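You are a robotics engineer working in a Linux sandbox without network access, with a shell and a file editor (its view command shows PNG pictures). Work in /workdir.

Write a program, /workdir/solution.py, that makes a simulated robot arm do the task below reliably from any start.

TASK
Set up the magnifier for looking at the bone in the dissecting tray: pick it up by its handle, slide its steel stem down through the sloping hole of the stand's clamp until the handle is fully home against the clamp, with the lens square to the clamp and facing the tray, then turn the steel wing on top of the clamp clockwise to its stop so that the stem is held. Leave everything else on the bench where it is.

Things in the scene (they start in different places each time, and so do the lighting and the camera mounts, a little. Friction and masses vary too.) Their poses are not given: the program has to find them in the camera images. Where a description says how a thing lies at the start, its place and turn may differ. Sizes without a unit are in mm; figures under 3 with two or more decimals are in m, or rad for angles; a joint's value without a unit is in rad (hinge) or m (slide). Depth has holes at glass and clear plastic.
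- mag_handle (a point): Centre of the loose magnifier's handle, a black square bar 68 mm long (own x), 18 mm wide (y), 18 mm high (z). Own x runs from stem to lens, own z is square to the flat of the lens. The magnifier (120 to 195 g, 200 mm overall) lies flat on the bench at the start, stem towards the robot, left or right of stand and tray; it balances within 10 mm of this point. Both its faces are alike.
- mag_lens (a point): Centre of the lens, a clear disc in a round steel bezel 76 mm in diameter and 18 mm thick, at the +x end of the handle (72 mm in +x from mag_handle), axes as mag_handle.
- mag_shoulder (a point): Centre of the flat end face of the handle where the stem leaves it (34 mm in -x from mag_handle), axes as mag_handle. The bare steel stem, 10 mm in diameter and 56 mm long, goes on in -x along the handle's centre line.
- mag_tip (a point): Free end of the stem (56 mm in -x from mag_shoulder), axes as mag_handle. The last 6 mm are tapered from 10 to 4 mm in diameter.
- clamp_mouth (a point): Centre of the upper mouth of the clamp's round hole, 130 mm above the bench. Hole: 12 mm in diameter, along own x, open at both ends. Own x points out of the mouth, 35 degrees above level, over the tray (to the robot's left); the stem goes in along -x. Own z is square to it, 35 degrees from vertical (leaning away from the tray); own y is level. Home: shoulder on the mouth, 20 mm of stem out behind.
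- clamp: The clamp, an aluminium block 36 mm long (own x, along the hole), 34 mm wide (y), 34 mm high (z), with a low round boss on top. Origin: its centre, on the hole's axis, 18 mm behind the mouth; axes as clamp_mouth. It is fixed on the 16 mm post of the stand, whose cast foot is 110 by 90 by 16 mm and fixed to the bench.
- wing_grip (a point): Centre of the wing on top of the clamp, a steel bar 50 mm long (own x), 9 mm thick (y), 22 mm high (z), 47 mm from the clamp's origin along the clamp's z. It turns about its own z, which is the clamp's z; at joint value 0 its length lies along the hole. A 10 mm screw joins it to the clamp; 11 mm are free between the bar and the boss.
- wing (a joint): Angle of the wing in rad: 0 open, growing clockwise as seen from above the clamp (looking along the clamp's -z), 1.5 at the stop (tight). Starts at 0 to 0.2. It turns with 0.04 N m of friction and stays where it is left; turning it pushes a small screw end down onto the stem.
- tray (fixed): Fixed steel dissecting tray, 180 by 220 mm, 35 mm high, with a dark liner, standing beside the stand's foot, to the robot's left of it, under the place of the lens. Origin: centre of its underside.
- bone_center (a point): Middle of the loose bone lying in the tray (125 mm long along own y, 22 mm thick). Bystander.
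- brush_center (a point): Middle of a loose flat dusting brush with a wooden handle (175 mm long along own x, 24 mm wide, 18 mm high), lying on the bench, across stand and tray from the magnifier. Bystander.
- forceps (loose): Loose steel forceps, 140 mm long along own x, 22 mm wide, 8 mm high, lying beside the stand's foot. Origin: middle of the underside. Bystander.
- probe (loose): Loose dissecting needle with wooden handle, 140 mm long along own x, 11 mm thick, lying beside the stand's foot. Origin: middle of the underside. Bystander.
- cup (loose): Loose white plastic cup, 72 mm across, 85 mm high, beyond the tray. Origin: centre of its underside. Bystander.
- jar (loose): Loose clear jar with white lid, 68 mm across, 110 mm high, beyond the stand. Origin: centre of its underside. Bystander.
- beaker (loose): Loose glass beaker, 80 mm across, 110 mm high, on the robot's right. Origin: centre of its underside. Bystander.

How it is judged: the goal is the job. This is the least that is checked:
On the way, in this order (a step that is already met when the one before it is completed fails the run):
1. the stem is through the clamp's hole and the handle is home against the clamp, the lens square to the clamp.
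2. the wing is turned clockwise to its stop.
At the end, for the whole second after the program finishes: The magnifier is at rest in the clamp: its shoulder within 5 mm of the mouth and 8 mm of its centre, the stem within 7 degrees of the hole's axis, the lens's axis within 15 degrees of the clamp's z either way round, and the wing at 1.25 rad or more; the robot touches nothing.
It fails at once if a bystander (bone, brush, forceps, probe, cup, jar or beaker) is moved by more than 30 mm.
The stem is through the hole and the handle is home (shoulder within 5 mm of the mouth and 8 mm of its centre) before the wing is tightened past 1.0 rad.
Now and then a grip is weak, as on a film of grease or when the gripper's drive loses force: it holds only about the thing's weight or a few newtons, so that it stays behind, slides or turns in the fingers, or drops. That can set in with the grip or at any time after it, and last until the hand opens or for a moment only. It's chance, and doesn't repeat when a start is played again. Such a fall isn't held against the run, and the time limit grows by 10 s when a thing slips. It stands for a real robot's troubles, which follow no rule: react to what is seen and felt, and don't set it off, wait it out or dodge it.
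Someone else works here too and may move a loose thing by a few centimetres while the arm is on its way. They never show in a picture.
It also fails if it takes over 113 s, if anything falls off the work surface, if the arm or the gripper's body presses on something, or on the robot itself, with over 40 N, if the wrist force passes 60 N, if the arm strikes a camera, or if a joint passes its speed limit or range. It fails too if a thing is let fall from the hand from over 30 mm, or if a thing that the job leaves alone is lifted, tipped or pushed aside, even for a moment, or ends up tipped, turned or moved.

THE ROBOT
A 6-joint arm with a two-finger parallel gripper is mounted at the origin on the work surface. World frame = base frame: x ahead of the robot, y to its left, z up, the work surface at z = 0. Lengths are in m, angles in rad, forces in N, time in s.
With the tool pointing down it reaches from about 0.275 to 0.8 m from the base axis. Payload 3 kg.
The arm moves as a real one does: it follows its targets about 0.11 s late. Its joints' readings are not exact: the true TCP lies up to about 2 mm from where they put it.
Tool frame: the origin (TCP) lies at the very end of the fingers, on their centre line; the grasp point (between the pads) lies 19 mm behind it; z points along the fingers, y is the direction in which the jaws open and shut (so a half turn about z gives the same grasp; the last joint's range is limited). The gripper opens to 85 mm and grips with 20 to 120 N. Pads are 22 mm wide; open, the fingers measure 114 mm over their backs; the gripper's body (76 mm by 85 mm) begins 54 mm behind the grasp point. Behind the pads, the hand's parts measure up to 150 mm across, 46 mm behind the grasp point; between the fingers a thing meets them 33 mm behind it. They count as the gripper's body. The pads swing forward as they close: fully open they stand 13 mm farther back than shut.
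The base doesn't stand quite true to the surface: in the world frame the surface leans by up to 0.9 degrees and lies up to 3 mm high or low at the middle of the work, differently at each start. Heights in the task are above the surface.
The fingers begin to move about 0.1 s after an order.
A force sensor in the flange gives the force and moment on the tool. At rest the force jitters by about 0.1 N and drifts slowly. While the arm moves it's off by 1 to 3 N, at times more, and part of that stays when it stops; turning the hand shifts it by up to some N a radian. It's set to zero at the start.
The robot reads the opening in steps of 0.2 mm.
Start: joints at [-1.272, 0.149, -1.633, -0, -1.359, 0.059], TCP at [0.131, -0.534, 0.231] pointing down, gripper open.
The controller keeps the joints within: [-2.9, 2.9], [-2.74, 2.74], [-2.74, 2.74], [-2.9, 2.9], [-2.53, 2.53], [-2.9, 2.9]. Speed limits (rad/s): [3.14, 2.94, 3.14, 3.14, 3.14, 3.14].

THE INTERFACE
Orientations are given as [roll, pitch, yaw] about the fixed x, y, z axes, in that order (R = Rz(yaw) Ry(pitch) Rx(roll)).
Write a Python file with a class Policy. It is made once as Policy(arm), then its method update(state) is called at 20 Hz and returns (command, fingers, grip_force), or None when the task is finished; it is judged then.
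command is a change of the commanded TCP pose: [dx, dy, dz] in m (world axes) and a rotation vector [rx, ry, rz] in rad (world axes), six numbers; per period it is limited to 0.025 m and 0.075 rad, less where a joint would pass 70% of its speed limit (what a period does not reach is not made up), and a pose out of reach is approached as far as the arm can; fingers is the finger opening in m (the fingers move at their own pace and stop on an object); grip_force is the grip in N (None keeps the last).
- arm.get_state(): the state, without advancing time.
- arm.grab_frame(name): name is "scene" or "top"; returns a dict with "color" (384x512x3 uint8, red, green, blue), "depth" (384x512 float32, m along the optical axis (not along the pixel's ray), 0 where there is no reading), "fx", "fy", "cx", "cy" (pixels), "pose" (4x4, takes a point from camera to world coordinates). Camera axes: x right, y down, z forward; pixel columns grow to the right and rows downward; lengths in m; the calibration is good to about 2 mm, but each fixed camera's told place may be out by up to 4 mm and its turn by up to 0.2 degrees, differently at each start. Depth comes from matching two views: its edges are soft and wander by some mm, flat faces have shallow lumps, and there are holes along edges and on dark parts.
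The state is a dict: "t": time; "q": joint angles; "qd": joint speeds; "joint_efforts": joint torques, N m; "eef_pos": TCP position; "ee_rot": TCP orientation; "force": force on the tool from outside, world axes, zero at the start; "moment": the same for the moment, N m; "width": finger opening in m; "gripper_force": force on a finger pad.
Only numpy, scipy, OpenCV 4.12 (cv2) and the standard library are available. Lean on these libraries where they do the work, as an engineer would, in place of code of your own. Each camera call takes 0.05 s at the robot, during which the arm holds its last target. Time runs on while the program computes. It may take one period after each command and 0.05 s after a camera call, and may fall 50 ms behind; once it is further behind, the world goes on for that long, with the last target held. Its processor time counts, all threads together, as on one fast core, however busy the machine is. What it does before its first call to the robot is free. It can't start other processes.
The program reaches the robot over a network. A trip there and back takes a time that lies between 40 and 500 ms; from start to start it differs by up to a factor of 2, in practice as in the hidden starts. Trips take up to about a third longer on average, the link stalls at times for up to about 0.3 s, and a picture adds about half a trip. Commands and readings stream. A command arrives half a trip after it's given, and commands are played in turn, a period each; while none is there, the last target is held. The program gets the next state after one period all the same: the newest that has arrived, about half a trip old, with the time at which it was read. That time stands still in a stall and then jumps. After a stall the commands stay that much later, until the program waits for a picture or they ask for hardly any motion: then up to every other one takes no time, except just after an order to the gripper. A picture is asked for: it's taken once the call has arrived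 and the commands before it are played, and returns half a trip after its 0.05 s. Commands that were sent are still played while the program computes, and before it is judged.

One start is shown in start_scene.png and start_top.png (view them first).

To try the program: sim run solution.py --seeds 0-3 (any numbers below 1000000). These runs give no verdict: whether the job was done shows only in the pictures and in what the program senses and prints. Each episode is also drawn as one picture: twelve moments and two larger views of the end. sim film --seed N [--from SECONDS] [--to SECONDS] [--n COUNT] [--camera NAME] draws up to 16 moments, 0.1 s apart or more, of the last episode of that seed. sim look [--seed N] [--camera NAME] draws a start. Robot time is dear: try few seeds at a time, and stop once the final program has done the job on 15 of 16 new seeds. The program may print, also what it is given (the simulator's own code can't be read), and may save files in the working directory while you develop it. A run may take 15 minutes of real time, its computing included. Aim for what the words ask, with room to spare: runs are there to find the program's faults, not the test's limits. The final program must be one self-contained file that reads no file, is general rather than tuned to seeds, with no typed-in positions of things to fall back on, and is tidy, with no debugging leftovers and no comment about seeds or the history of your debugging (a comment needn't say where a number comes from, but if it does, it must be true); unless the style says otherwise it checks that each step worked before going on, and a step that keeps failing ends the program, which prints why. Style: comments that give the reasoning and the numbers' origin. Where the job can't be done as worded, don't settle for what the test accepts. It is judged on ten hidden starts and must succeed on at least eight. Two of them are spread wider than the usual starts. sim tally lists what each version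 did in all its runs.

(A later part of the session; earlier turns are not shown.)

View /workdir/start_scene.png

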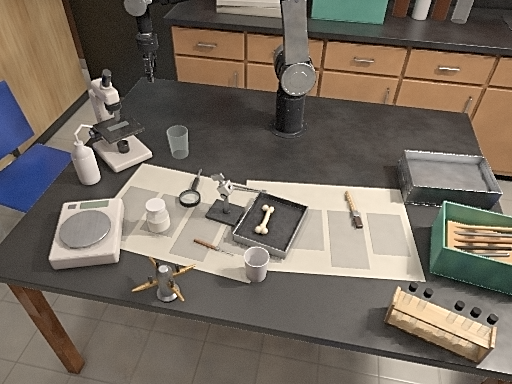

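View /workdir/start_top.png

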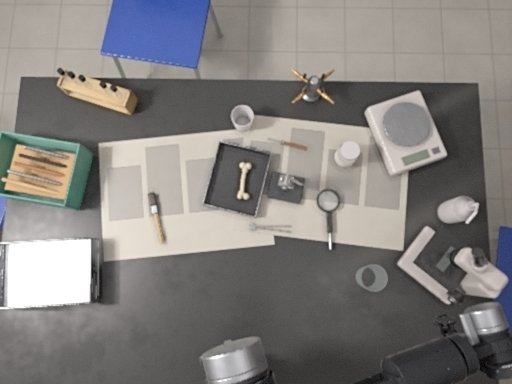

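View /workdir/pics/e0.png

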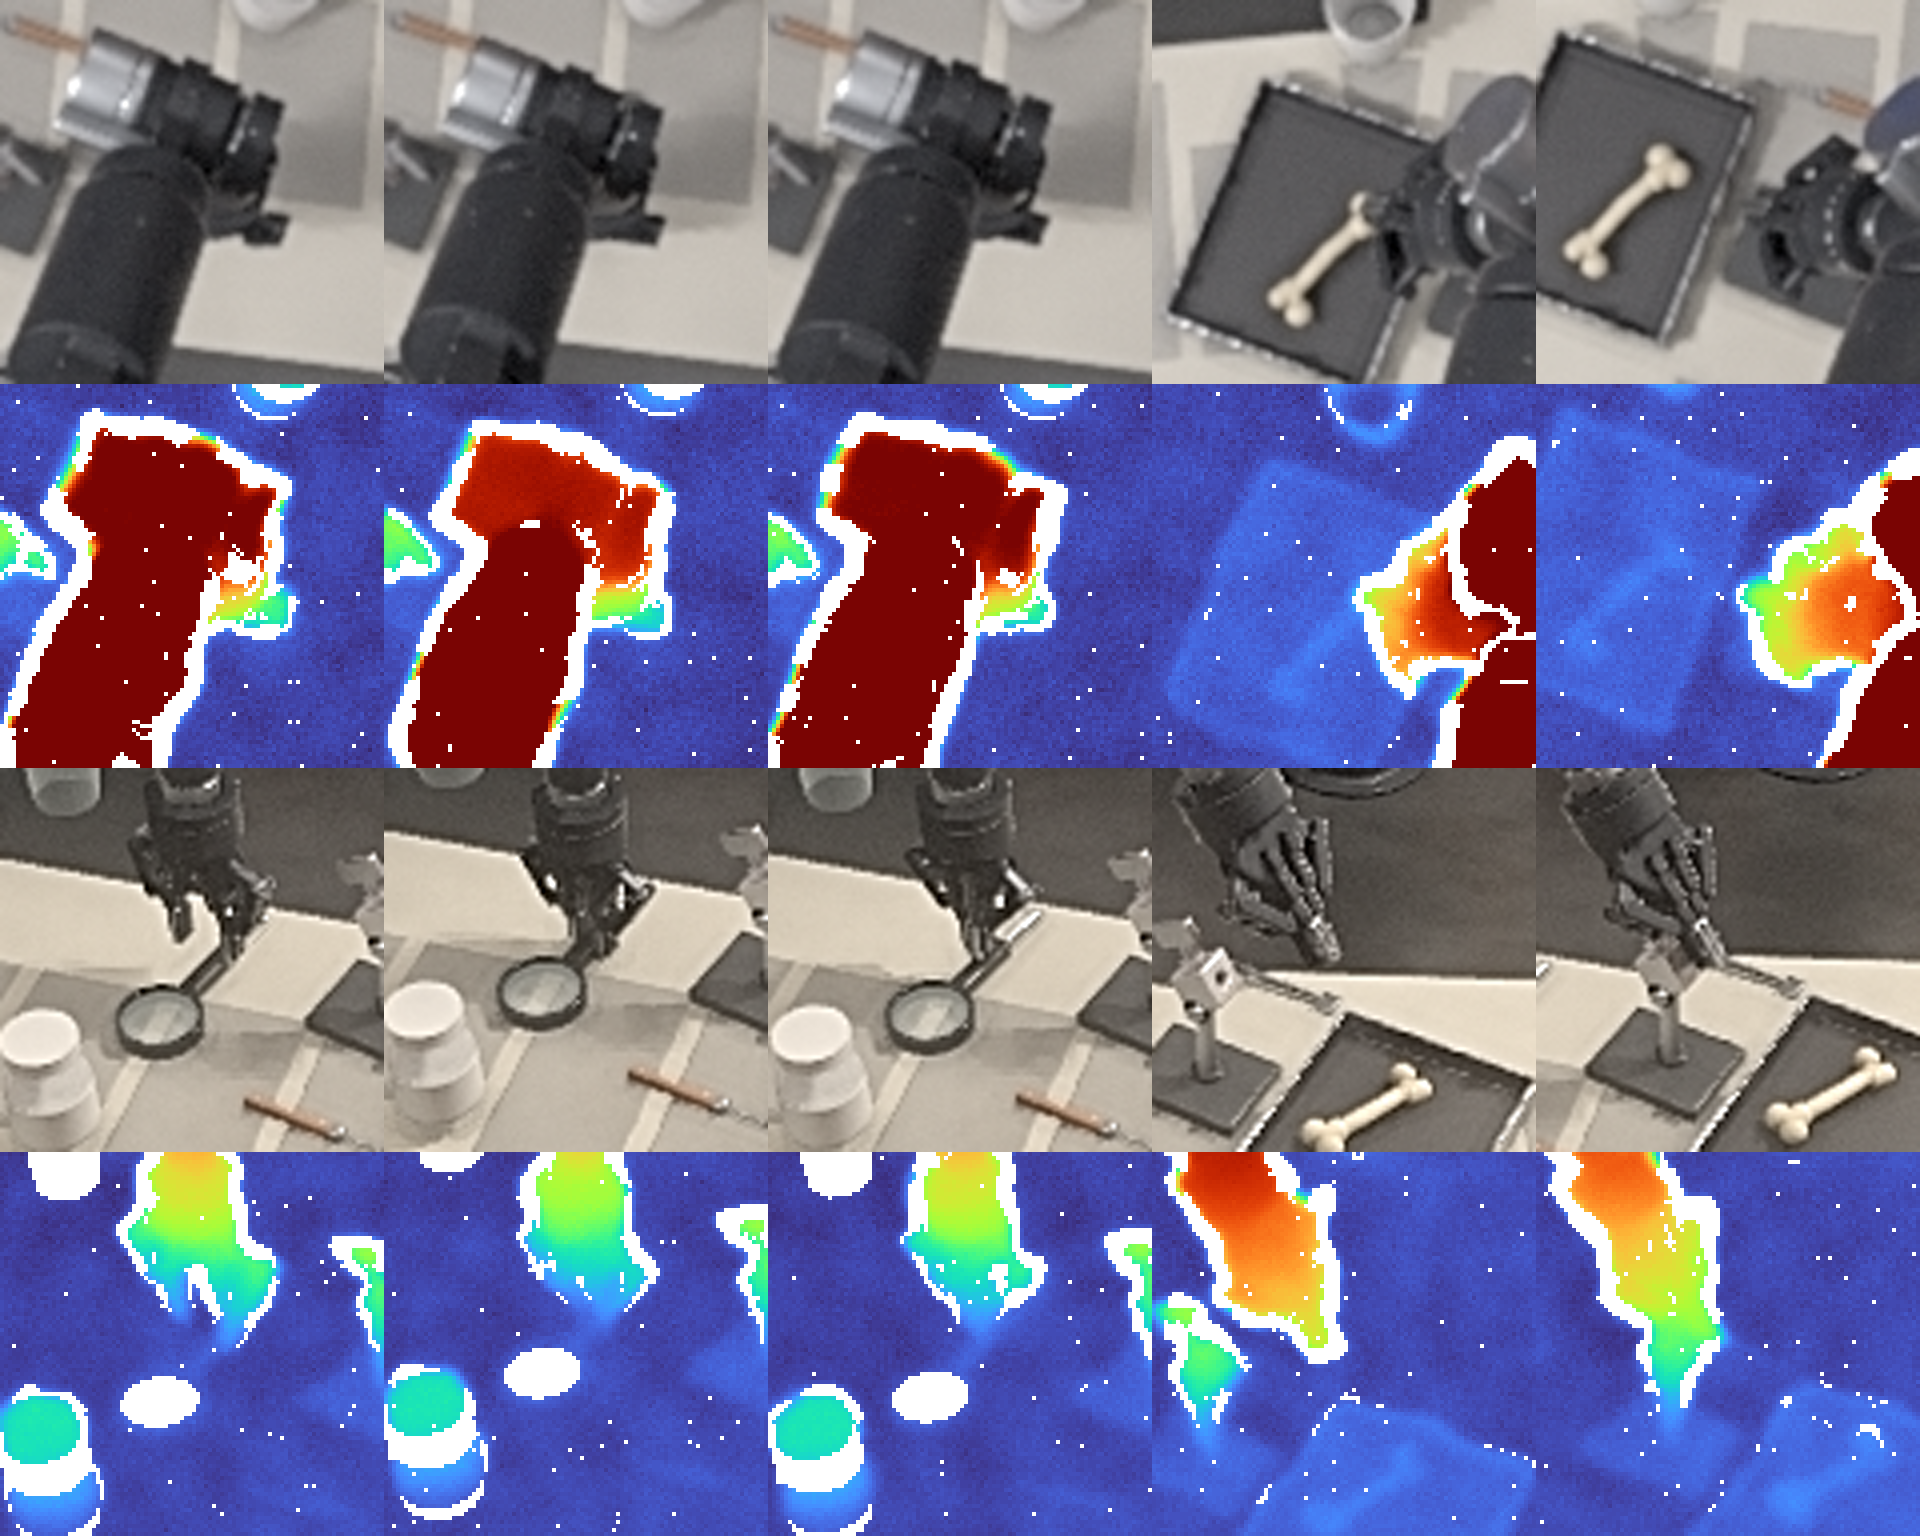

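```bash
cd /workdir; python3 -c "
import pickle,numpy as np
np.set_printoptions(precision=2,suppress=True,linewidth=220)
log,fr,info=pickle.load(open('logs/e308160.pkl','rb'))
q0=log[230][1]['q']
for i in list(range(228,250,2))+list(range(258,296))+list(range(315,350)):
    ph,st,p,q=log[i];print(ph,i,'%.2f'%st['t'],'%.2f'%(p[2]*1e3),st['eef_pos']*1e3,(st['q']-q0)*1e3,st['joint_efforts'],st['force'],'%.1f'%(st['width']*1e3))
"; tail -48 o.txt
```

View /workdir/pics/e1.png

```text
touch 228 13.19 -1.28 [431.46 371.45   0.23] [-0.   -0.48  0.    0.   -0.54 -0.  ] [-3.62 -8.26  7.06 -2.53  2.26  0.19] [0.62 4.86 0.37] 45.0
touch 230 13.29 -1.58 [431.48 371.48  -0.04] [0. 0. 0. 0. 0. 0.] [-3.66 -8.25  7.2  -2.35  2.26  0.15] [0.96 5.29 0.77] 45.0
touch 232 13.39 -1.88 [431.51 371.5   -0.31] [-0.    0.48  0.   -0.    0.55  0.  ] [-3.69 -8.27  7.27 -2.18  2.28  0.13] [1.14 5.2  0.77] 45.0
touch 234 13.49 -2.18 [431.54 371.52  -0.59] [-0.01  0.96 -0.    0.    1.09  0.  ] [-3.72 -8.27  7.29 -2.01  2.26  0.07] [1.25 5.37 0.94] 45.0
touch 236 13.59 -2.48 [431.56 371.55  -0.86] [-0.    1.44  0.    0.    1.63 -0.  ] [-3.73 -8.3   7.25 -1.81  2.27  0.05] [1.54 4.94 0.88] 45.0
touch 238 13.69 -2.78 [431.59 371.58  -1.14] [-0.    1.92  0.   -0.    2.18 -0.  ] [-3.76 -8.28  7.15 -1.63  2.27  0.01] [1.39 5.42 0.59] 45.0
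touch 240 13.79 -3.08 [431.6  371.59  -1.22] [-0.    2.11  0.06 -0.01  2.28 -0.  ] [-3.78 -5.59  6.95 -1.44  2.6  -0.03] [0.64 5.33 5.78] 45.0
touch 242 13.89 -3.08 [431.6  371.59  -1.25] [ 0.01  2.18  0.09 -0.02  2.27 -0.01] [-3.77 -3.97  6.78 -1.4   2.95 -0.04] [0.23 5.14 9.23] 45.0
touch 244 13.99 -3.08 [431.6  371.59  -1.27] [ 0.01  2.24  0.13 -0.02  2.26 -0.  ] [-3.77 -2.15  6.63 -1.39  3.27 -0.05] [ 0.13  5.03 12.84] 45.0
touch 246 14.09 -3.08 [431.61 371.61  -1.29] [ 0.02  2.29  0.14 -0.02  2.35 -0.  ] [-3.75 -0.51  6.52 -1.4   3.43 -0.04] [-2.58  3.41 17.86] 45.0
touch 248 14.19 -3.08 [431.61 371.6   -1.29] [ 0.02  2.29  0.14 -0.02  2.35 -0.01] [-3.76 -0.23  6.49 -1.39  3.52 -0.05] [-2.59  3.49 18.36] 45.0
touch 258 14.69 -3.08 [431.61 371.6   -1.3 ] [ 0.02  2.3   0.14 -0.02  2.35 -0.  ] [-3.76 -0.26  6.48 -1.39  3.57 -0.03] [-2.5  3.3 17.9] 45.0
touch 259 14.74 -3.08 [431.61 371.6   -1.3 ] [ 0.01  2.3   0.14 -0.03  2.35 -0.  ] [-3.74 -0.26  6.49 -1.39  3.57 -0.02] [-2.72  3.37 18.37] 45.0
touch 260 14.79 -3.08 [431.61 371.6   -1.29] [ 0.02  2.29  0.14 -0.03  2.35 -0.  ] [-3.76 -0.26  6.47 -1.39  3.56 -0.04] [-2.44  3.37 18.17] 45.0
back 261 14.84 -3.08 [431.61 371.6   -1.3 ] [ 0.02  2.3   0.13 -0.02  2.35 -0.  ] [-3.77 -0.25  6.48 -1.4   3.55 -0.03] [-2.48  3.45 18.32] 45.0
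back 262 14.89 -3.08 [431.61 371.6   -1.3 ] [ 0.02  2.3   0.14 -0.03  2.35 -0.  ] [-3.76 -0.25  6.47 -1.4   3.56 -0.04] [-2.42  3.54 17.87] 45.0
back 263 14.94 -3.05 [431.61 371.6   -1.3 ] [ 0.02  2.3   0.14 -0.02  2.35 -0.01] [-3.75 -0.25  6.48 -1.4   3.56 -0.03] [-2.66  3.63 18.13] 45.0
back 264 14.99 -2.95 [431.62 371.61  -1.29] [ 0.02  2.3   0.14 -0.02  2.35 -0.01] [-3.77 -0.26  6.49 -1.4   3.55 -0.03] [-2.47  3.75 18.09] 45.0
back 265 15.04 -2.70 [431.61 371.61  -1.29] [ 0.02  2.3   0.14 -0.02  2.35 -0.  ] [-3.74 -0.25  6.49 -1.39  3.56 -0.04] [-2.36  3.53 18.2 ] 45.0
back 266 15.09 -2.22 [431.61 371.61  -1.3 ] [ 0.02  2.3   0.14 -0.02  2.35 -0.01] [-3.74 -0.26  6.48 -1.39  3.55 -0.03] [-2.52  3.39 18.29] 45.0
back 267 15.14 -1.48 [431.62 371.61  -1.29] [ 0.02  2.29  0.14 -0.03  2.35 -0.  ] [-3.75 -0.26  6.47 -1.37  3.56 -0.03] [-2.46  3.47 18.15] 45.0
back 268 15.19 -0.55 [431.61 371.6   -1.3 ] [ 0.02  2.3   0.14 -0.03  2.35 -0.01] [-3.76 -0.3   6.48 -1.39  3.56 -0.04] [-2.62  3.39 18.06] 45.0
back 269 15.24 0.47 [431.61 371.6   -1.3 ] [ 0.02  2.3   0.14 -0.02  2.35 -0.  ] [-3.77 -0.63  6.49 -1.39  3.52 -0.03] [-2.37  3.67 18.18] 45.0
back 270 15.29 1.44 [431.61 371.6   -1.29] [ 0.02  2.29  0.14 -0.02  2.35 -0.01] [-3.83 -1.68  6.54 -1.38  3.42 -0.03] [-2.38  3.34 18.23] 45.0
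back 271 15.34 2.23 [431.61 371.6   -1.3 ] [ 0.02  2.3   0.14 -0.02  2.35 -0.  ] [-3.9  -3.99  6.64 -1.4   3.23 -0.05] [-2.34  3.52 17.91] 45.0
back 272 15.39 2.78 [431.61 371.6   -1.3 ] [ 0.02  2.3   0.14 -0.02  2.35 -0.01] [-4.06 -7.97  6.82 -1.41  2.82 -0.07] [-2.66  3.41 18.1 ] 45.0
back 273 15.44 3.09 [431.61 371.6   -1.29] [ 0.02  2.29  0.14 -0.03  2.35 -0.  ] [ -4.27 -13.71   7.07  -1.4    2.23  -0.07] [-2.37  3.4  18.42] 45.0
back 274 15.49 3.23 [431.62 371.6   -1.29] [ 0.01  2.3   0.14 -0.02  2.35 -0.01] [ -4.53 -20.77   7.42  -1.41   1.41  -0.09] [-2.43  3.42 18.06] 45.0
back 275 15.54 3.27 [431.61 371.6   -1.29] [ 0.02  2.3   0.14 -0.02  2.35 -0.  ] [ -4.79 -28.26   7.81  -1.42   0.5   -0.12] [-2.45  3.41 18.1 ] 45.0
back 276 15.59 3.27 [431.61 371.6   -1.3 ] [ 0.02  2.3   0.14 -0.02  2.35 -0.01] [ -5.04 -35.21   8.19  -1.42  -0.42  -0.16] [-2.48  3.41 18.09] 45.0
back 277 15.64 3.27 [431.61 371.6   -1.3 ] [ 0.01  2.3   0.14 -0.03  2.35 -0.01] [ -5.22 -40.81   8.5   -1.45  -1.28  -0.19] [-2.64  3.47 18.14] 45.0
close 278 15.69 3.27 [431.6  371.59  -1.29] [ 0.02  2.3   0.16 -0.03  2.24 -0.  ] [ -5.34 -44.65   8.75  -1.45  -1.64  -0.2 ] [-0.57  4.87 16.39] 45.0
close 279 15.74 3.27 [431.59 371.58  -1.28] [ 0.01  2.3   0.18 -0.03  2.17 -0.  ] [ -5.4  -46.83   8.91  -1.45  -2.21  -0.22] [ 0.46  6.07 15.37] 45.0
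close 280 15.79 3.27 [431.59 371.57  -1.28] [ 0.01  2.3   0.18 -0.03  2.17 -0.  ] [ -5.4  -47.83   8.99  -1.45  -2.49  -0.26] [ 0.64  5.89 15.4 ] 45.0
close 281 15.84 3.27 [431.59 371.58  -1.28] [ 0.01  2.31  0.18 -0.03  2.17 -0.  ] [ -5.41 -48.12   9.02  -1.46  -2.67  -0.25] [ 0.49  5.83 15.32] 45.0
close 282 15.89 3.27 [431.59 371.58  -1.28] [ 0.01  2.31  0.18 -0.04  2.17 -0.  ] [ -5.41 -48.16   9.03  -1.46  -2.74  -0.26] [ 0.37  6.01 15.13] 45.0
close 283 15.94 3.27 [431.59 371.58  -1.28] [ 0.01  2.3   0.18 -0.03  2.17 -0.01] [ -5.4  -48.15   9.04  -1.46  -2.79  -0.27] [ 0.53  5.91 15.45] 45.0
close 284 15.99 3.27 [431.59 371.58  -1.28] [ 0.01  2.3   0.18 -0.03  2.17 -0.  ] [ -5.41 -48.13   9.05  -1.47  -2.81  -0.26] [ 0.57  5.8  15.29] 45.0
close 285 16.04 3.27 [431.79 371.78  -0.75] [ 0.13  1.6   0.48 -0.27  1.79  0.02] [ -5.4  -38.25   9.06  -1.44  -2.52  -0.26] [ 3.35 -2.06 32.19] 40.5
close 286 16.09 3.27 [431.94 371.95   0.1 ] [ 0.06  0.06  0.43 -0.02  1.27  0.02] [ -5.4  -29.36   9.05  -1.45  -2.24  -0.27] [-3.33  5.92 42.76] 33.3
close 287 16.14 3.27 [432.09 372.     0.7 ] [ 0.01 -0.95  0.48 -0.19  0.72  0.  ] [ -5.39 -30.09   9.07  -1.46  -1.97  -0.25] [ 0.3   3.24 39.41] 25.9
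close 288 16.19 3.27 [432.17 372.05   1.  ] [-0.04 -1.5   0.44 -0.17  0.61  0.05] [ -5.4  -28.8    9.08  -1.46  -1.83  -0.27] [ 1.02  4.46 46.68] 18.2
close 289 16.24 3.27 [432.2  372.04   1.22] [-0.06 -1.88  0.45 -0.22  0.29  0.02] [ -5.4  -28.75   9.08  -1.45  -1.69  -0.26] [ 3.23  4.62 34.68] 16.7
close 290 16.29 3.27 [432.2  372.04   1.22] [-0.06 -1.89  0.44 -0.22  0.29  0.02] [ -5.4  -29.71   9.08  -1.44  -1.7   -0.26] [ 3.71  4.54 34.39] 16.7
close 291 16.34 3.27 [432.19 372.04   1.22] [-0.05 -1.88  0.44 -0.22  0.29  0.02] [ -5.39 -29.71   9.08  -1.45  -1.69  -0.27] [ 3.71  4.4  34.14] 16.7
close 292 16.39 3.27 [432.2  372.04   1.22] [-0.05 -1.89  0.44 -0.22  0.29  0.02] [ -5.39 -29.71   9.08  -1.45  -1.69  -0.28] [ 3.49  4.59 34.17] 16.7
close 293 16.44 3.27 [432.19 372.04   1.22] [-0.06 -1.89  0.44 -0.22  0.29  0.02] [ -5.4  -29.71   9.08  -1.46  -1.7   -0.25] [ 3.66  4.5  34.11] 16.7
close 294 16.49 3.27 [432.19 372.04   1.22] [-0.06 -1.89  0.44 -0.22  0.29  0.02] [ -5.39 -29.73   9.08  -1.45  -1.69  -0.26] [ 3.4   4.64 34.52] 16.7
close 295 16.54 3.27 [432.19 372.04   1.22] [-0.05 -1.89  0.44 -0.22  0.29  0.02] [ -5.4  -29.72   9.08  -1.44  -1.69  -0.24] [ 3.45  4.42 34.45] 16.7
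close 315 17.54 3.27 [432.2  372.04   1.22] [-0.06 -1.89  0.44 -0.22  0.29  0.02] [ -5.39 -29.71   9.08  -1.45  -1.69  -0.26] [ 3.43  4.54 34.33] 16.7
close 316 17.59 3.27 [432.19 372.04   1.22] [-0.05 -1.88  0.44 -0.22  0.29  0.02] [ -5.4  -29.72   9.08  -1.45  -1.69  -0.26] [ 3.71  4.58 34.3 ] 16.7
close 317 17.64 3.27 [432.19 372.04   1.22] [-0.05 -1.89  0.44 -0.22  0.29  0.02] [ -5.4  -29.71   9.08  -1.46  -1.7   -0.25] [ 3.65  4.53 34.12] 16.7
lift 318 18.56 3.27 [432.19 372.04   1.22] [-0.05 -1.88  0.44 -0.22  0.29  0.02] [ -5.41 -29.72   9.07  -1.45  -1.69  -0.25] [ 3.43  4.26 34.02] 16.7
lift 319 18.61 3.27 [432.19 372.04   1.22] [-0.05 -1.89  0.44 -0.22  0.29  0.02] [ -5.41 -29.72   9.08  -1.46  -1.71  -0.27] [ 3.6   4.59 34.11] 16.7
lift 320 18.66 3.32 [432.19 372.04   1.22] [-0.05 -1.89  0.44 -0.22  0.29  0.02] [ -5.39 -29.71   9.09  -1.46  -1.69  -0.26] [ 3.54  4.56 34.37] 16.7
lift 321 18.71 3.52 [432.2  372.04   1.22] [-0.06 -1.89  0.44 -0.22  0.29  0.02] [ -5.4  -29.72   9.09  -1.45  -1.68  -0.26] [ 3.46  4.35 34.24] 16.7
lift 322 18.76 4.04 [432.19 372.04   1.22] [-0.05 -1.89  0.44 -0.22  0.29  0.02] [ -5.4  -29.7    9.09  -1.45  -1.69  -0.26] [ 3.53  4.24 34.27] 16.7
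lift 323 18.81 5.00 [432.19 372.04   1.22] [-0.06 -1.88  0.44 -0.22  0.29  0.02] [ -5.4  -29.71   9.08  -1.46  -1.7   -0.26] [ 3.65  4.51 34.2 ] 16.7
lift 324 18.86 6.50 [432.19 372.04   1.22] [-0.05 -1.88  0.45 -0.22  0.29  0.02] [ -5.39 -29.72   9.08  -1.44  -1.68  -0.26] [ 3.49  4.31 34.37] 16.7
lift 325 18.91 8.53 [432.19 372.04   1.22] [-0.06 -1.88  0.44 -0.22  0.29  0.02] [ -5.4  -29.86   9.09  -1.47  -1.7   -0.26] [ 3.64  4.41 34.14] 16.7
lift 326 18.96 11.02 [432.19 372.04   1.22] [-0.05 -1.88  0.44 -0.22  0.29  0.02] [ -5.4  -30.63   9.12  -1.46  -1.78  -0.27] [ 3.82  4.37 34.23] 16.7
lift 327 19.01 13.82 [432.2  372.04   1.22] [-0.05 -1.88  0.44 -0.22  0.29  0.02] [ -5.4  -32.99   9.29  -1.46  -1.98  -0.25] [ 3.51  4.36 34.44] 16.7
lift 328 19.06 16.75 [432.19 372.04   1.22] [-0.05 -1.89  0.44 -0.22  0.29  0.02] [ -5.44 -37.07   9.58  -1.45  -2.39  -0.26] [ 3.53  4.63 34.27] 16.7
lift 329 19.11 19.60 [432.19 372.04   1.26] [-0.07 -2.04  0.34 -0.2   0.34  0.02] [ -5.46 -40.05  10.12  -1.47  -3.17  -0.25] [ 4.29  4.54 24.97] 16.7
lift 330 19.16 22.19 [432.1  371.94   1.37] [-0.09 -2.35  0.17 -0.15  0.01 -0.  ] [ -5.52 -49.79  10.98  -1.48  -3.97  -0.25] [6.78 5.66 6.06] 16.6
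lift 331 19.21 24.37 [431.46 371.47   1.54] [ 0.   -2.79 -0.03  0.02 -2.49  0.  ] [ -5.6  -60.22  12.17  -1.5   -3.35  -0.26] [ 0.81  5.1  -1.66] 16.6
lift 332 19.26 26.05 [430.39 370.46   2.46] [-0.   -4.38 -0.04  0.01 -8.49  0.  ] [ -6.05 -68.63  14.64  -1.44  -2.55  -0.31] [ 1.71  4.54 -2.31] 16.6
lift 333 19.31 27.19 [429.6  369.71   4.59] [ -0.    -8.1   -0.03   0.01 -15.17  -0.  ] [ -6.51 -67.51  17.67  -1.41  -2.25  -0.37] [ 1.8   5.17 -2.25] 16.6
lift 334 19.36 27.86 [429.3  369.44   7.72] [  0.   -13.58  -0.02   0.01 -21.23  -0.  ] [ -6.98 -62.92  21.25  -1.37  -2.36  -0.41] [ 1.94  5.31 -2.31] 16.6
lift 335 19.41 28.16 [429.22 369.37  11.32] [ -0.   -19.89  -0.01   0.01 -27.    -0.  ] [ -7.47 -58.11  25.29  -1.34  -2.44  -0.47] [ 1.07  4.44 -1.88] 16.6
lift 336 19.46 28.26 [429.13 369.29  14.88] [  0.   -26.14  -0.01   0.   -32.69  -0.  ] [ -7.96 -54.39  29.6   -1.3   -2.34  -0.52] [ 1.66  4.49 -1.09] 16.6
lift 337 19.51 28.27 [429.11 369.28  18.18] [ -0.   -31.7    0.33   0.01 -38.03   0.  ] [ -8.47 -52.41  31.03  -1.28  -2.18  -0.57] [ 1.11  5.17 -1.57] 16.6
lift 338 19.56 28.27 [429.53 369.7   21.34] [ -0.   -36.24   1.72   0.   -42.58  -0.  ] [ -8.98 -51.1   29.61  -1.24  -2.09  -0.63] [ 1.24  4.87 -1.3 ] 16.6
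lift 339 19.61 28.27 [430.18 370.32  24.05] [ -0.01 -39.68   3.54   0.   -46.03  -0.  ] [ -9.46 -50.32  28.28  -1.23  -2.12  -0.66] [ 0.75  5.3  -1.06] 16.6
lift 340 19.66 28.27 [430.74 370.86  26.06] [ -0.   -42.06   5.12   0.01 -48.48   0.  ] [ -9.96 -50.24  27.76  -1.2   -2.15  -0.73] [ 0.27  5.31 -0.83] 16.6
lift 341 19.71 28.27 [431.09 371.2   27.33] [ -0.   -43.5    6.21   0.01 -50.15  -0.  ] [-10.44 -50.87  27.89  -1.16  -2.16  -0.78] [ 0.47  4.55 -1.32] 16.6
lift 342 19.76 28.27 [431.25 371.36  27.98] [  0.   -44.18   6.82   0.01 -51.17  -0.  ] [-10.91 -52.    28.32  -1.13  -2.17  -0.82] [ 0.67  4.79 -1.88] 16.6
lift 343 19.81 28.27 [431.29 371.4   28.23] [ -0.   -44.38   7.14   0.01 -51.74  -0.  ] [-11.42 -53.25  28.73  -1.09  -2.18  -0.88] [ 0.65  4.18 -1.77] 16.6
lift 344 19.86 28.27 [431.3  371.41  28.3 ] [ -0.   -44.38   7.31   0.01 -52.03   0.  ] [-11.89 -53.51  29.07  -1.05  -2.21  -0.93] [ 0.81  4.37 -2.06] 16.6
lift 345 19.91 28.27 [431.32 371.43  28.36] [ -0.   -44.38   7.45   0.01 -52.2    0.  ] [-12.37 -53.54  29.14  -1.03  -2.22  -0.99] [ 0.82  4.26 -2.14] 16.6
lift 346 19.96 28.27 [431.36 371.47  28.42] [ -0.   -44.38   7.61   0.01 -52.31  -0.63] [-12.88 -53.65  29.12  -0.98  -2.23  -0.75] [ 0.56  4.53 -1.81] 16.6
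lift 347 20.01 28.27 [431.41 371.52  28.49] [ -0.01 -44.38   7.77   0.01 -52.38  -0.63] [-13.35 -53.8   29.07  -0.95  -2.23  -0.76] [ 0.8   4.59 -2.15] 16.6
lift 348 20.06 28.27 [431.46 371.56  28.54] [ -0.   -44.38   7.91   0.01 -52.43  -0.63] [-13.86 -54.    29.05  -0.91  -2.22  -0.74] [ 0.29  4.59 -1.91] 16.6
lift 349 20.11 28.27 [431.49 371.59  28.59] [ -0.01 -44.38   8.     0.01 -52.48  -0.64] [-14.34 -54.17  29.05  -0.88  -2.23  -0.75] [ 0.72  4.48 -2.1 ] 16.6
back 276 15.59 [431.65 371.58   3.27] [-0.04  0.02 -4.57] F [-2.48  3.41 18.09] M [-0.26  0.78  0.1 ] w 45.0 8.9
close 278 15.69 [431.65 371.58   3.27] [-0.05  0.   -4.56] F [-0.57  4.87 16.39] M [0.03 0.44 0.1 ] w 45.0 8.1
close 280 15.79 [431.65 371.58   3.27] [-0.06 -0.01 -4.56] F [ 0.64  5.89 15.4 ] M [0.25 0.19 0.1 ] w 45.0 7.5
close 284 15.99 [431.65 371.58   3.27] [-0.06 -0.01 -4.56] F [ 0.57  5.8  15.29] M [0.24 0.19 0.1 ] w 45.0 7.5
close 288 16.19 [431.65 371.58   3.27] [ 0.52  0.46 -2.28] F [ 1.02  4.46 46.68] M [ 0.1  -0.03  0.04] w 18.2 26.2
close 292 16.39 [431.65 371.58   3.27] [ 0.55  0.45 -2.05] F [ 3.49  4.59 34.17] M [-0.08 -0.44  0.04] w 16.7 64.8
close 296 16.59 [431.65 371.58   3.27] [ 0.55  0.46 -2.05] F [ 3.65  4.44 34.17] M [-0.09 -0.44  0.05] w 16.7 64.8
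close 300 16.79 [431.65 371.58   3.27] [ 0.55  0.46 -2.06] F [ 3.45  4.61 34.33] M [-0.08 -0.44  0.05] w 16.7 64.8
close 304 16.99 [431.65 371.58   3.27] [ 0.55  0.46 -2.05] F [ 3.64  4.45 34.1 ] M [-0.09 -0.45  0.04] w 16.7 64.8
close 308 17.19 [431.65 371.58   3.27] [ 0.55  0.45 -2.05] F [ 3.51  4.64 34.13] M [-0.1  -0.46  0.05] w 16.7 64.8
close 312 17.39 [431.65 371.58   3.27] [ 0.55  0.45 -2.06] F [ 3.72  4.4  34.27] M [-0.1  -0.44  0.06] w 16.7 64.8
close 316 17.59 [431.65 371.58   3.27] [ 0.55  0.45 -2.06] F [ 3.71  4.58 34.3 ] M [-0.09 -0.43  0.05] w 16.7 64.8
lift 318 18.56 [431.65 371.58   3.27] [ 0.55  0.46 -2.06] F [ 3.43  4.26 34.02] M [-0.1  -0.44  0.04] w 16.7 64.8
lift 320 18.66 [431.65 371.58   3.32] [ 0.55  0.45 -2.1 ] F [ 3.54  4.56 34.37] M [-0.09 -0.44  0.06] w 16.7 64.8
lift 330 19.16 [431.84 371.58  22.19] [  0.26   0.37 -20.82] F [6.78 5.66 6.06] M [ 0.13 -1.16  0.09] w 16.6 59.7
lift 340 19.66 [431.91 371.57  28.27] [-1.16 -0.71 -2.21] F [ 0.27  5.31 -0.83] M [0.03 0.   0.09] w 16.6 58.4
lift 350 20.16 [431.91 371.57  28.27] [-0.38  0.05  0.34] F [ 0.63  4.74 -2.12] M [0.02 0.02 0.07] w 16.6 58.4
carry 355 21.27 [431.91 371.57  28.27] [ 0.29 -0.6   0.44] F [ 1.17  4.82 -1.89] M [0.03 0.01 0.08] w 16.6 58.4
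carry 360 21.52 [431.91 371.57  34.03] [ 0.29 -0.6  -5.32] F [ 1.22  4.73 -1.96] M [0.03 0.02 0.08] w 16.6 58.4
carry 370 22.02 [431.91 371.57 123.27] [ -0.03  -0.82 -70.07] F [ 1.7   4.99 -2.62] M [0.03 0.01 0.09] w 16.6 58.4
carry 380 22.52 [432.09 371.1  222.57] [  0.2    0.33 -69.85] F [ 0.88  4.71 -1.06] M [0.02 0.   0.09] w 16.6 58.4
carry 390 23.02 [450.75 322.21 250.  ] [-15.78  43.66  -6.42] F [ 0.66  6.35 -3.11] M [0.08 0.04 0.09] w 16.6 58.4
carry 400 23.52 [476.47 254.83 250.  ] [-17.39  48.87   6.43] F [ 0.24  6.18 -1.52] M [-0.11  0.08  0.1 ] w 16.6 58.3
carry 410 24.02 [502.2  187.46 250.  ] [-17.61  48.79   6.66] F [-0.66  6.83 -0.72] M [-0.24  0.09  0.11] w 16.6 58.3
carry 420 24.52 [527.92 120.08 250.  ] [-18.92  48.09   6.82] F [-1.44  5.41 -0.85] M [-0.37  0.08  0.09] w 16.6 58.4
carry 430 25.02 [543.25  79.93 210.9 ] [-8.48 21.17 45.58] F [-2.55  4.18  0.52] M [-0.47  0.    0.08] w 16.6 58.4
carry 440 25.52 [543.26  79.89 187.47] [ 0.5  -0.62 10.68] F [-2.95  3.7  -0.94] M [-0.55 -0.03  0.07] w 16.6 58.4
carry 450 26.02 [543.26  79.89 187.47] [ 0.24 -0.21  1.38] F [-2.48  4.5   0.2 ] M [-0.52 -0.03  0.06] w 16.6 58.4
app 459 28.20 [543.26  79.89 187.47] [ 0.02 -0.17  0.34] F [ 3.9   2.74 -2.64] M [-0.51 -0.03  0.07] w 16.6 58.4
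app 460 28.25 [543.26  79.89 187.47] [ 0.02 -0.17  0.34] F [ 3.62  2.95 -2.63] M [-0.51 -0.03  0.07] w 16.6 58.4
app 470 28.75 [543.25  75.38 184.31] [0.08 4.03 3.5 ] F [ 3.52  2.72 -2.46] M [-0.51 -0.03  0.06] w 16.6 58.4
app 480 29.25 [543.24  70.07 180.59] [0.2  3.03 2.69] F [ 4.    3.47 -2.76] M [-0.52 -0.04  0.08] w 16.6 58.4
app 490 29.75 [543.24  70.06 180.58] [0.07 0.27 0.48] F [ 4.29  2.75 -2.02] M [-0.51 -0.03  0.08] w 16.6 58.4
app 500 30.25 [543.24  70.06 180.58] [0.03 0.17 0.43] F [ 4.66  3.24 -2.08] M [-0.5  -0.04  0.09] w 16.6 58.4
ins 504 30.45 [543.24  69.9  180.47] [-0.11 -0.07  0.36] F [ 4.13  3.36 -2.61] M [-0.5  -0.03  0.09] w 16.6 58.4
ins 510 30.75 [543.24  68.91 179.78] [-0.1   0.91  1.04] F [ 4.28  3.54 -2.4 ] M [-0.51 -0.03  0.09] w 16.6 58.4
ins 520 31.25 [543.23  67.28 178.63] [-0.13  0.94  0.96] F [ 4.11  3.27 -2.55] M [-0.51 -0.04  0.08] w 16.6 58.4
ins 530 31.75 [543.23  65.64 177.49] [-0.27  0.78  0.99] F [ 3.7   3.83 -2.45] M [-0.51 -0.03  0.08] w 16.6 58.4
ins 540 32.25 [543.22  64.   176.34] [-0.29  0.9   1.05] F [ 3.83  3.66 -2.34] M [-0.51 -0.03  0.08] w 16.6 58.4
ins 550 32.75 [543.22  62.36 175.19] [-0.33  1.01  1.08] F [ 4.02  4.1  -1.68] M [-0.51 -0.05  0.09] w 16.6 58.4
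ins 560 33.25 [543.21  60.72 174.04] [0.12 1.05 1.55] F [ 4.27  3.69 -1.86] M [-0.5  -0.05  0.09] w 16.6 58.4
ins 570 33.75 [543.21  59.09 172.89] [0.21 1.15 1.7 ] F [ 3.72  3.59 -2.65] M [-0.51 -0.04  0.08] w 16.6 58.4
ins 580 34.25 [543.21  57.45 171.75] [-0.08  1.05  1.54] F [ 6.21  5.97 -2.47] M [-0.05  0.53  0.17] w 16.6 58.5
ins 590 34.75 [543.2   55.81 170.6 ] [-0.17  1.02  1.5 ] F [ 4.61  7.7  -2.72] M [-0.31  0.81  0.22] w 16.6 58.7
ins 600 35.25 [543.2   54.17 169.45] [-0.01  1.1   1.45] F [ 5.65  8.87 -2.31] M [-0.26  1.04  0.28] w 16.6 59.0
ins 610 35.75 [543.2   53.52 168.99] [-0.08  0.23  0.77] F [ 5.28  8.71 -2.05] M [-0.3   0.97  0.28] w 16.6 59.0
ins 620 36.25 [543.2   53.52 168.99] [-0.09  0.02  0.62] F [ 5.55  8.73 -2.13] M [-0.3   0.96  0.27] w 16.6 59.0
[-0.19  0.28 -1.67  0.61 -1.38 -1.94]
```

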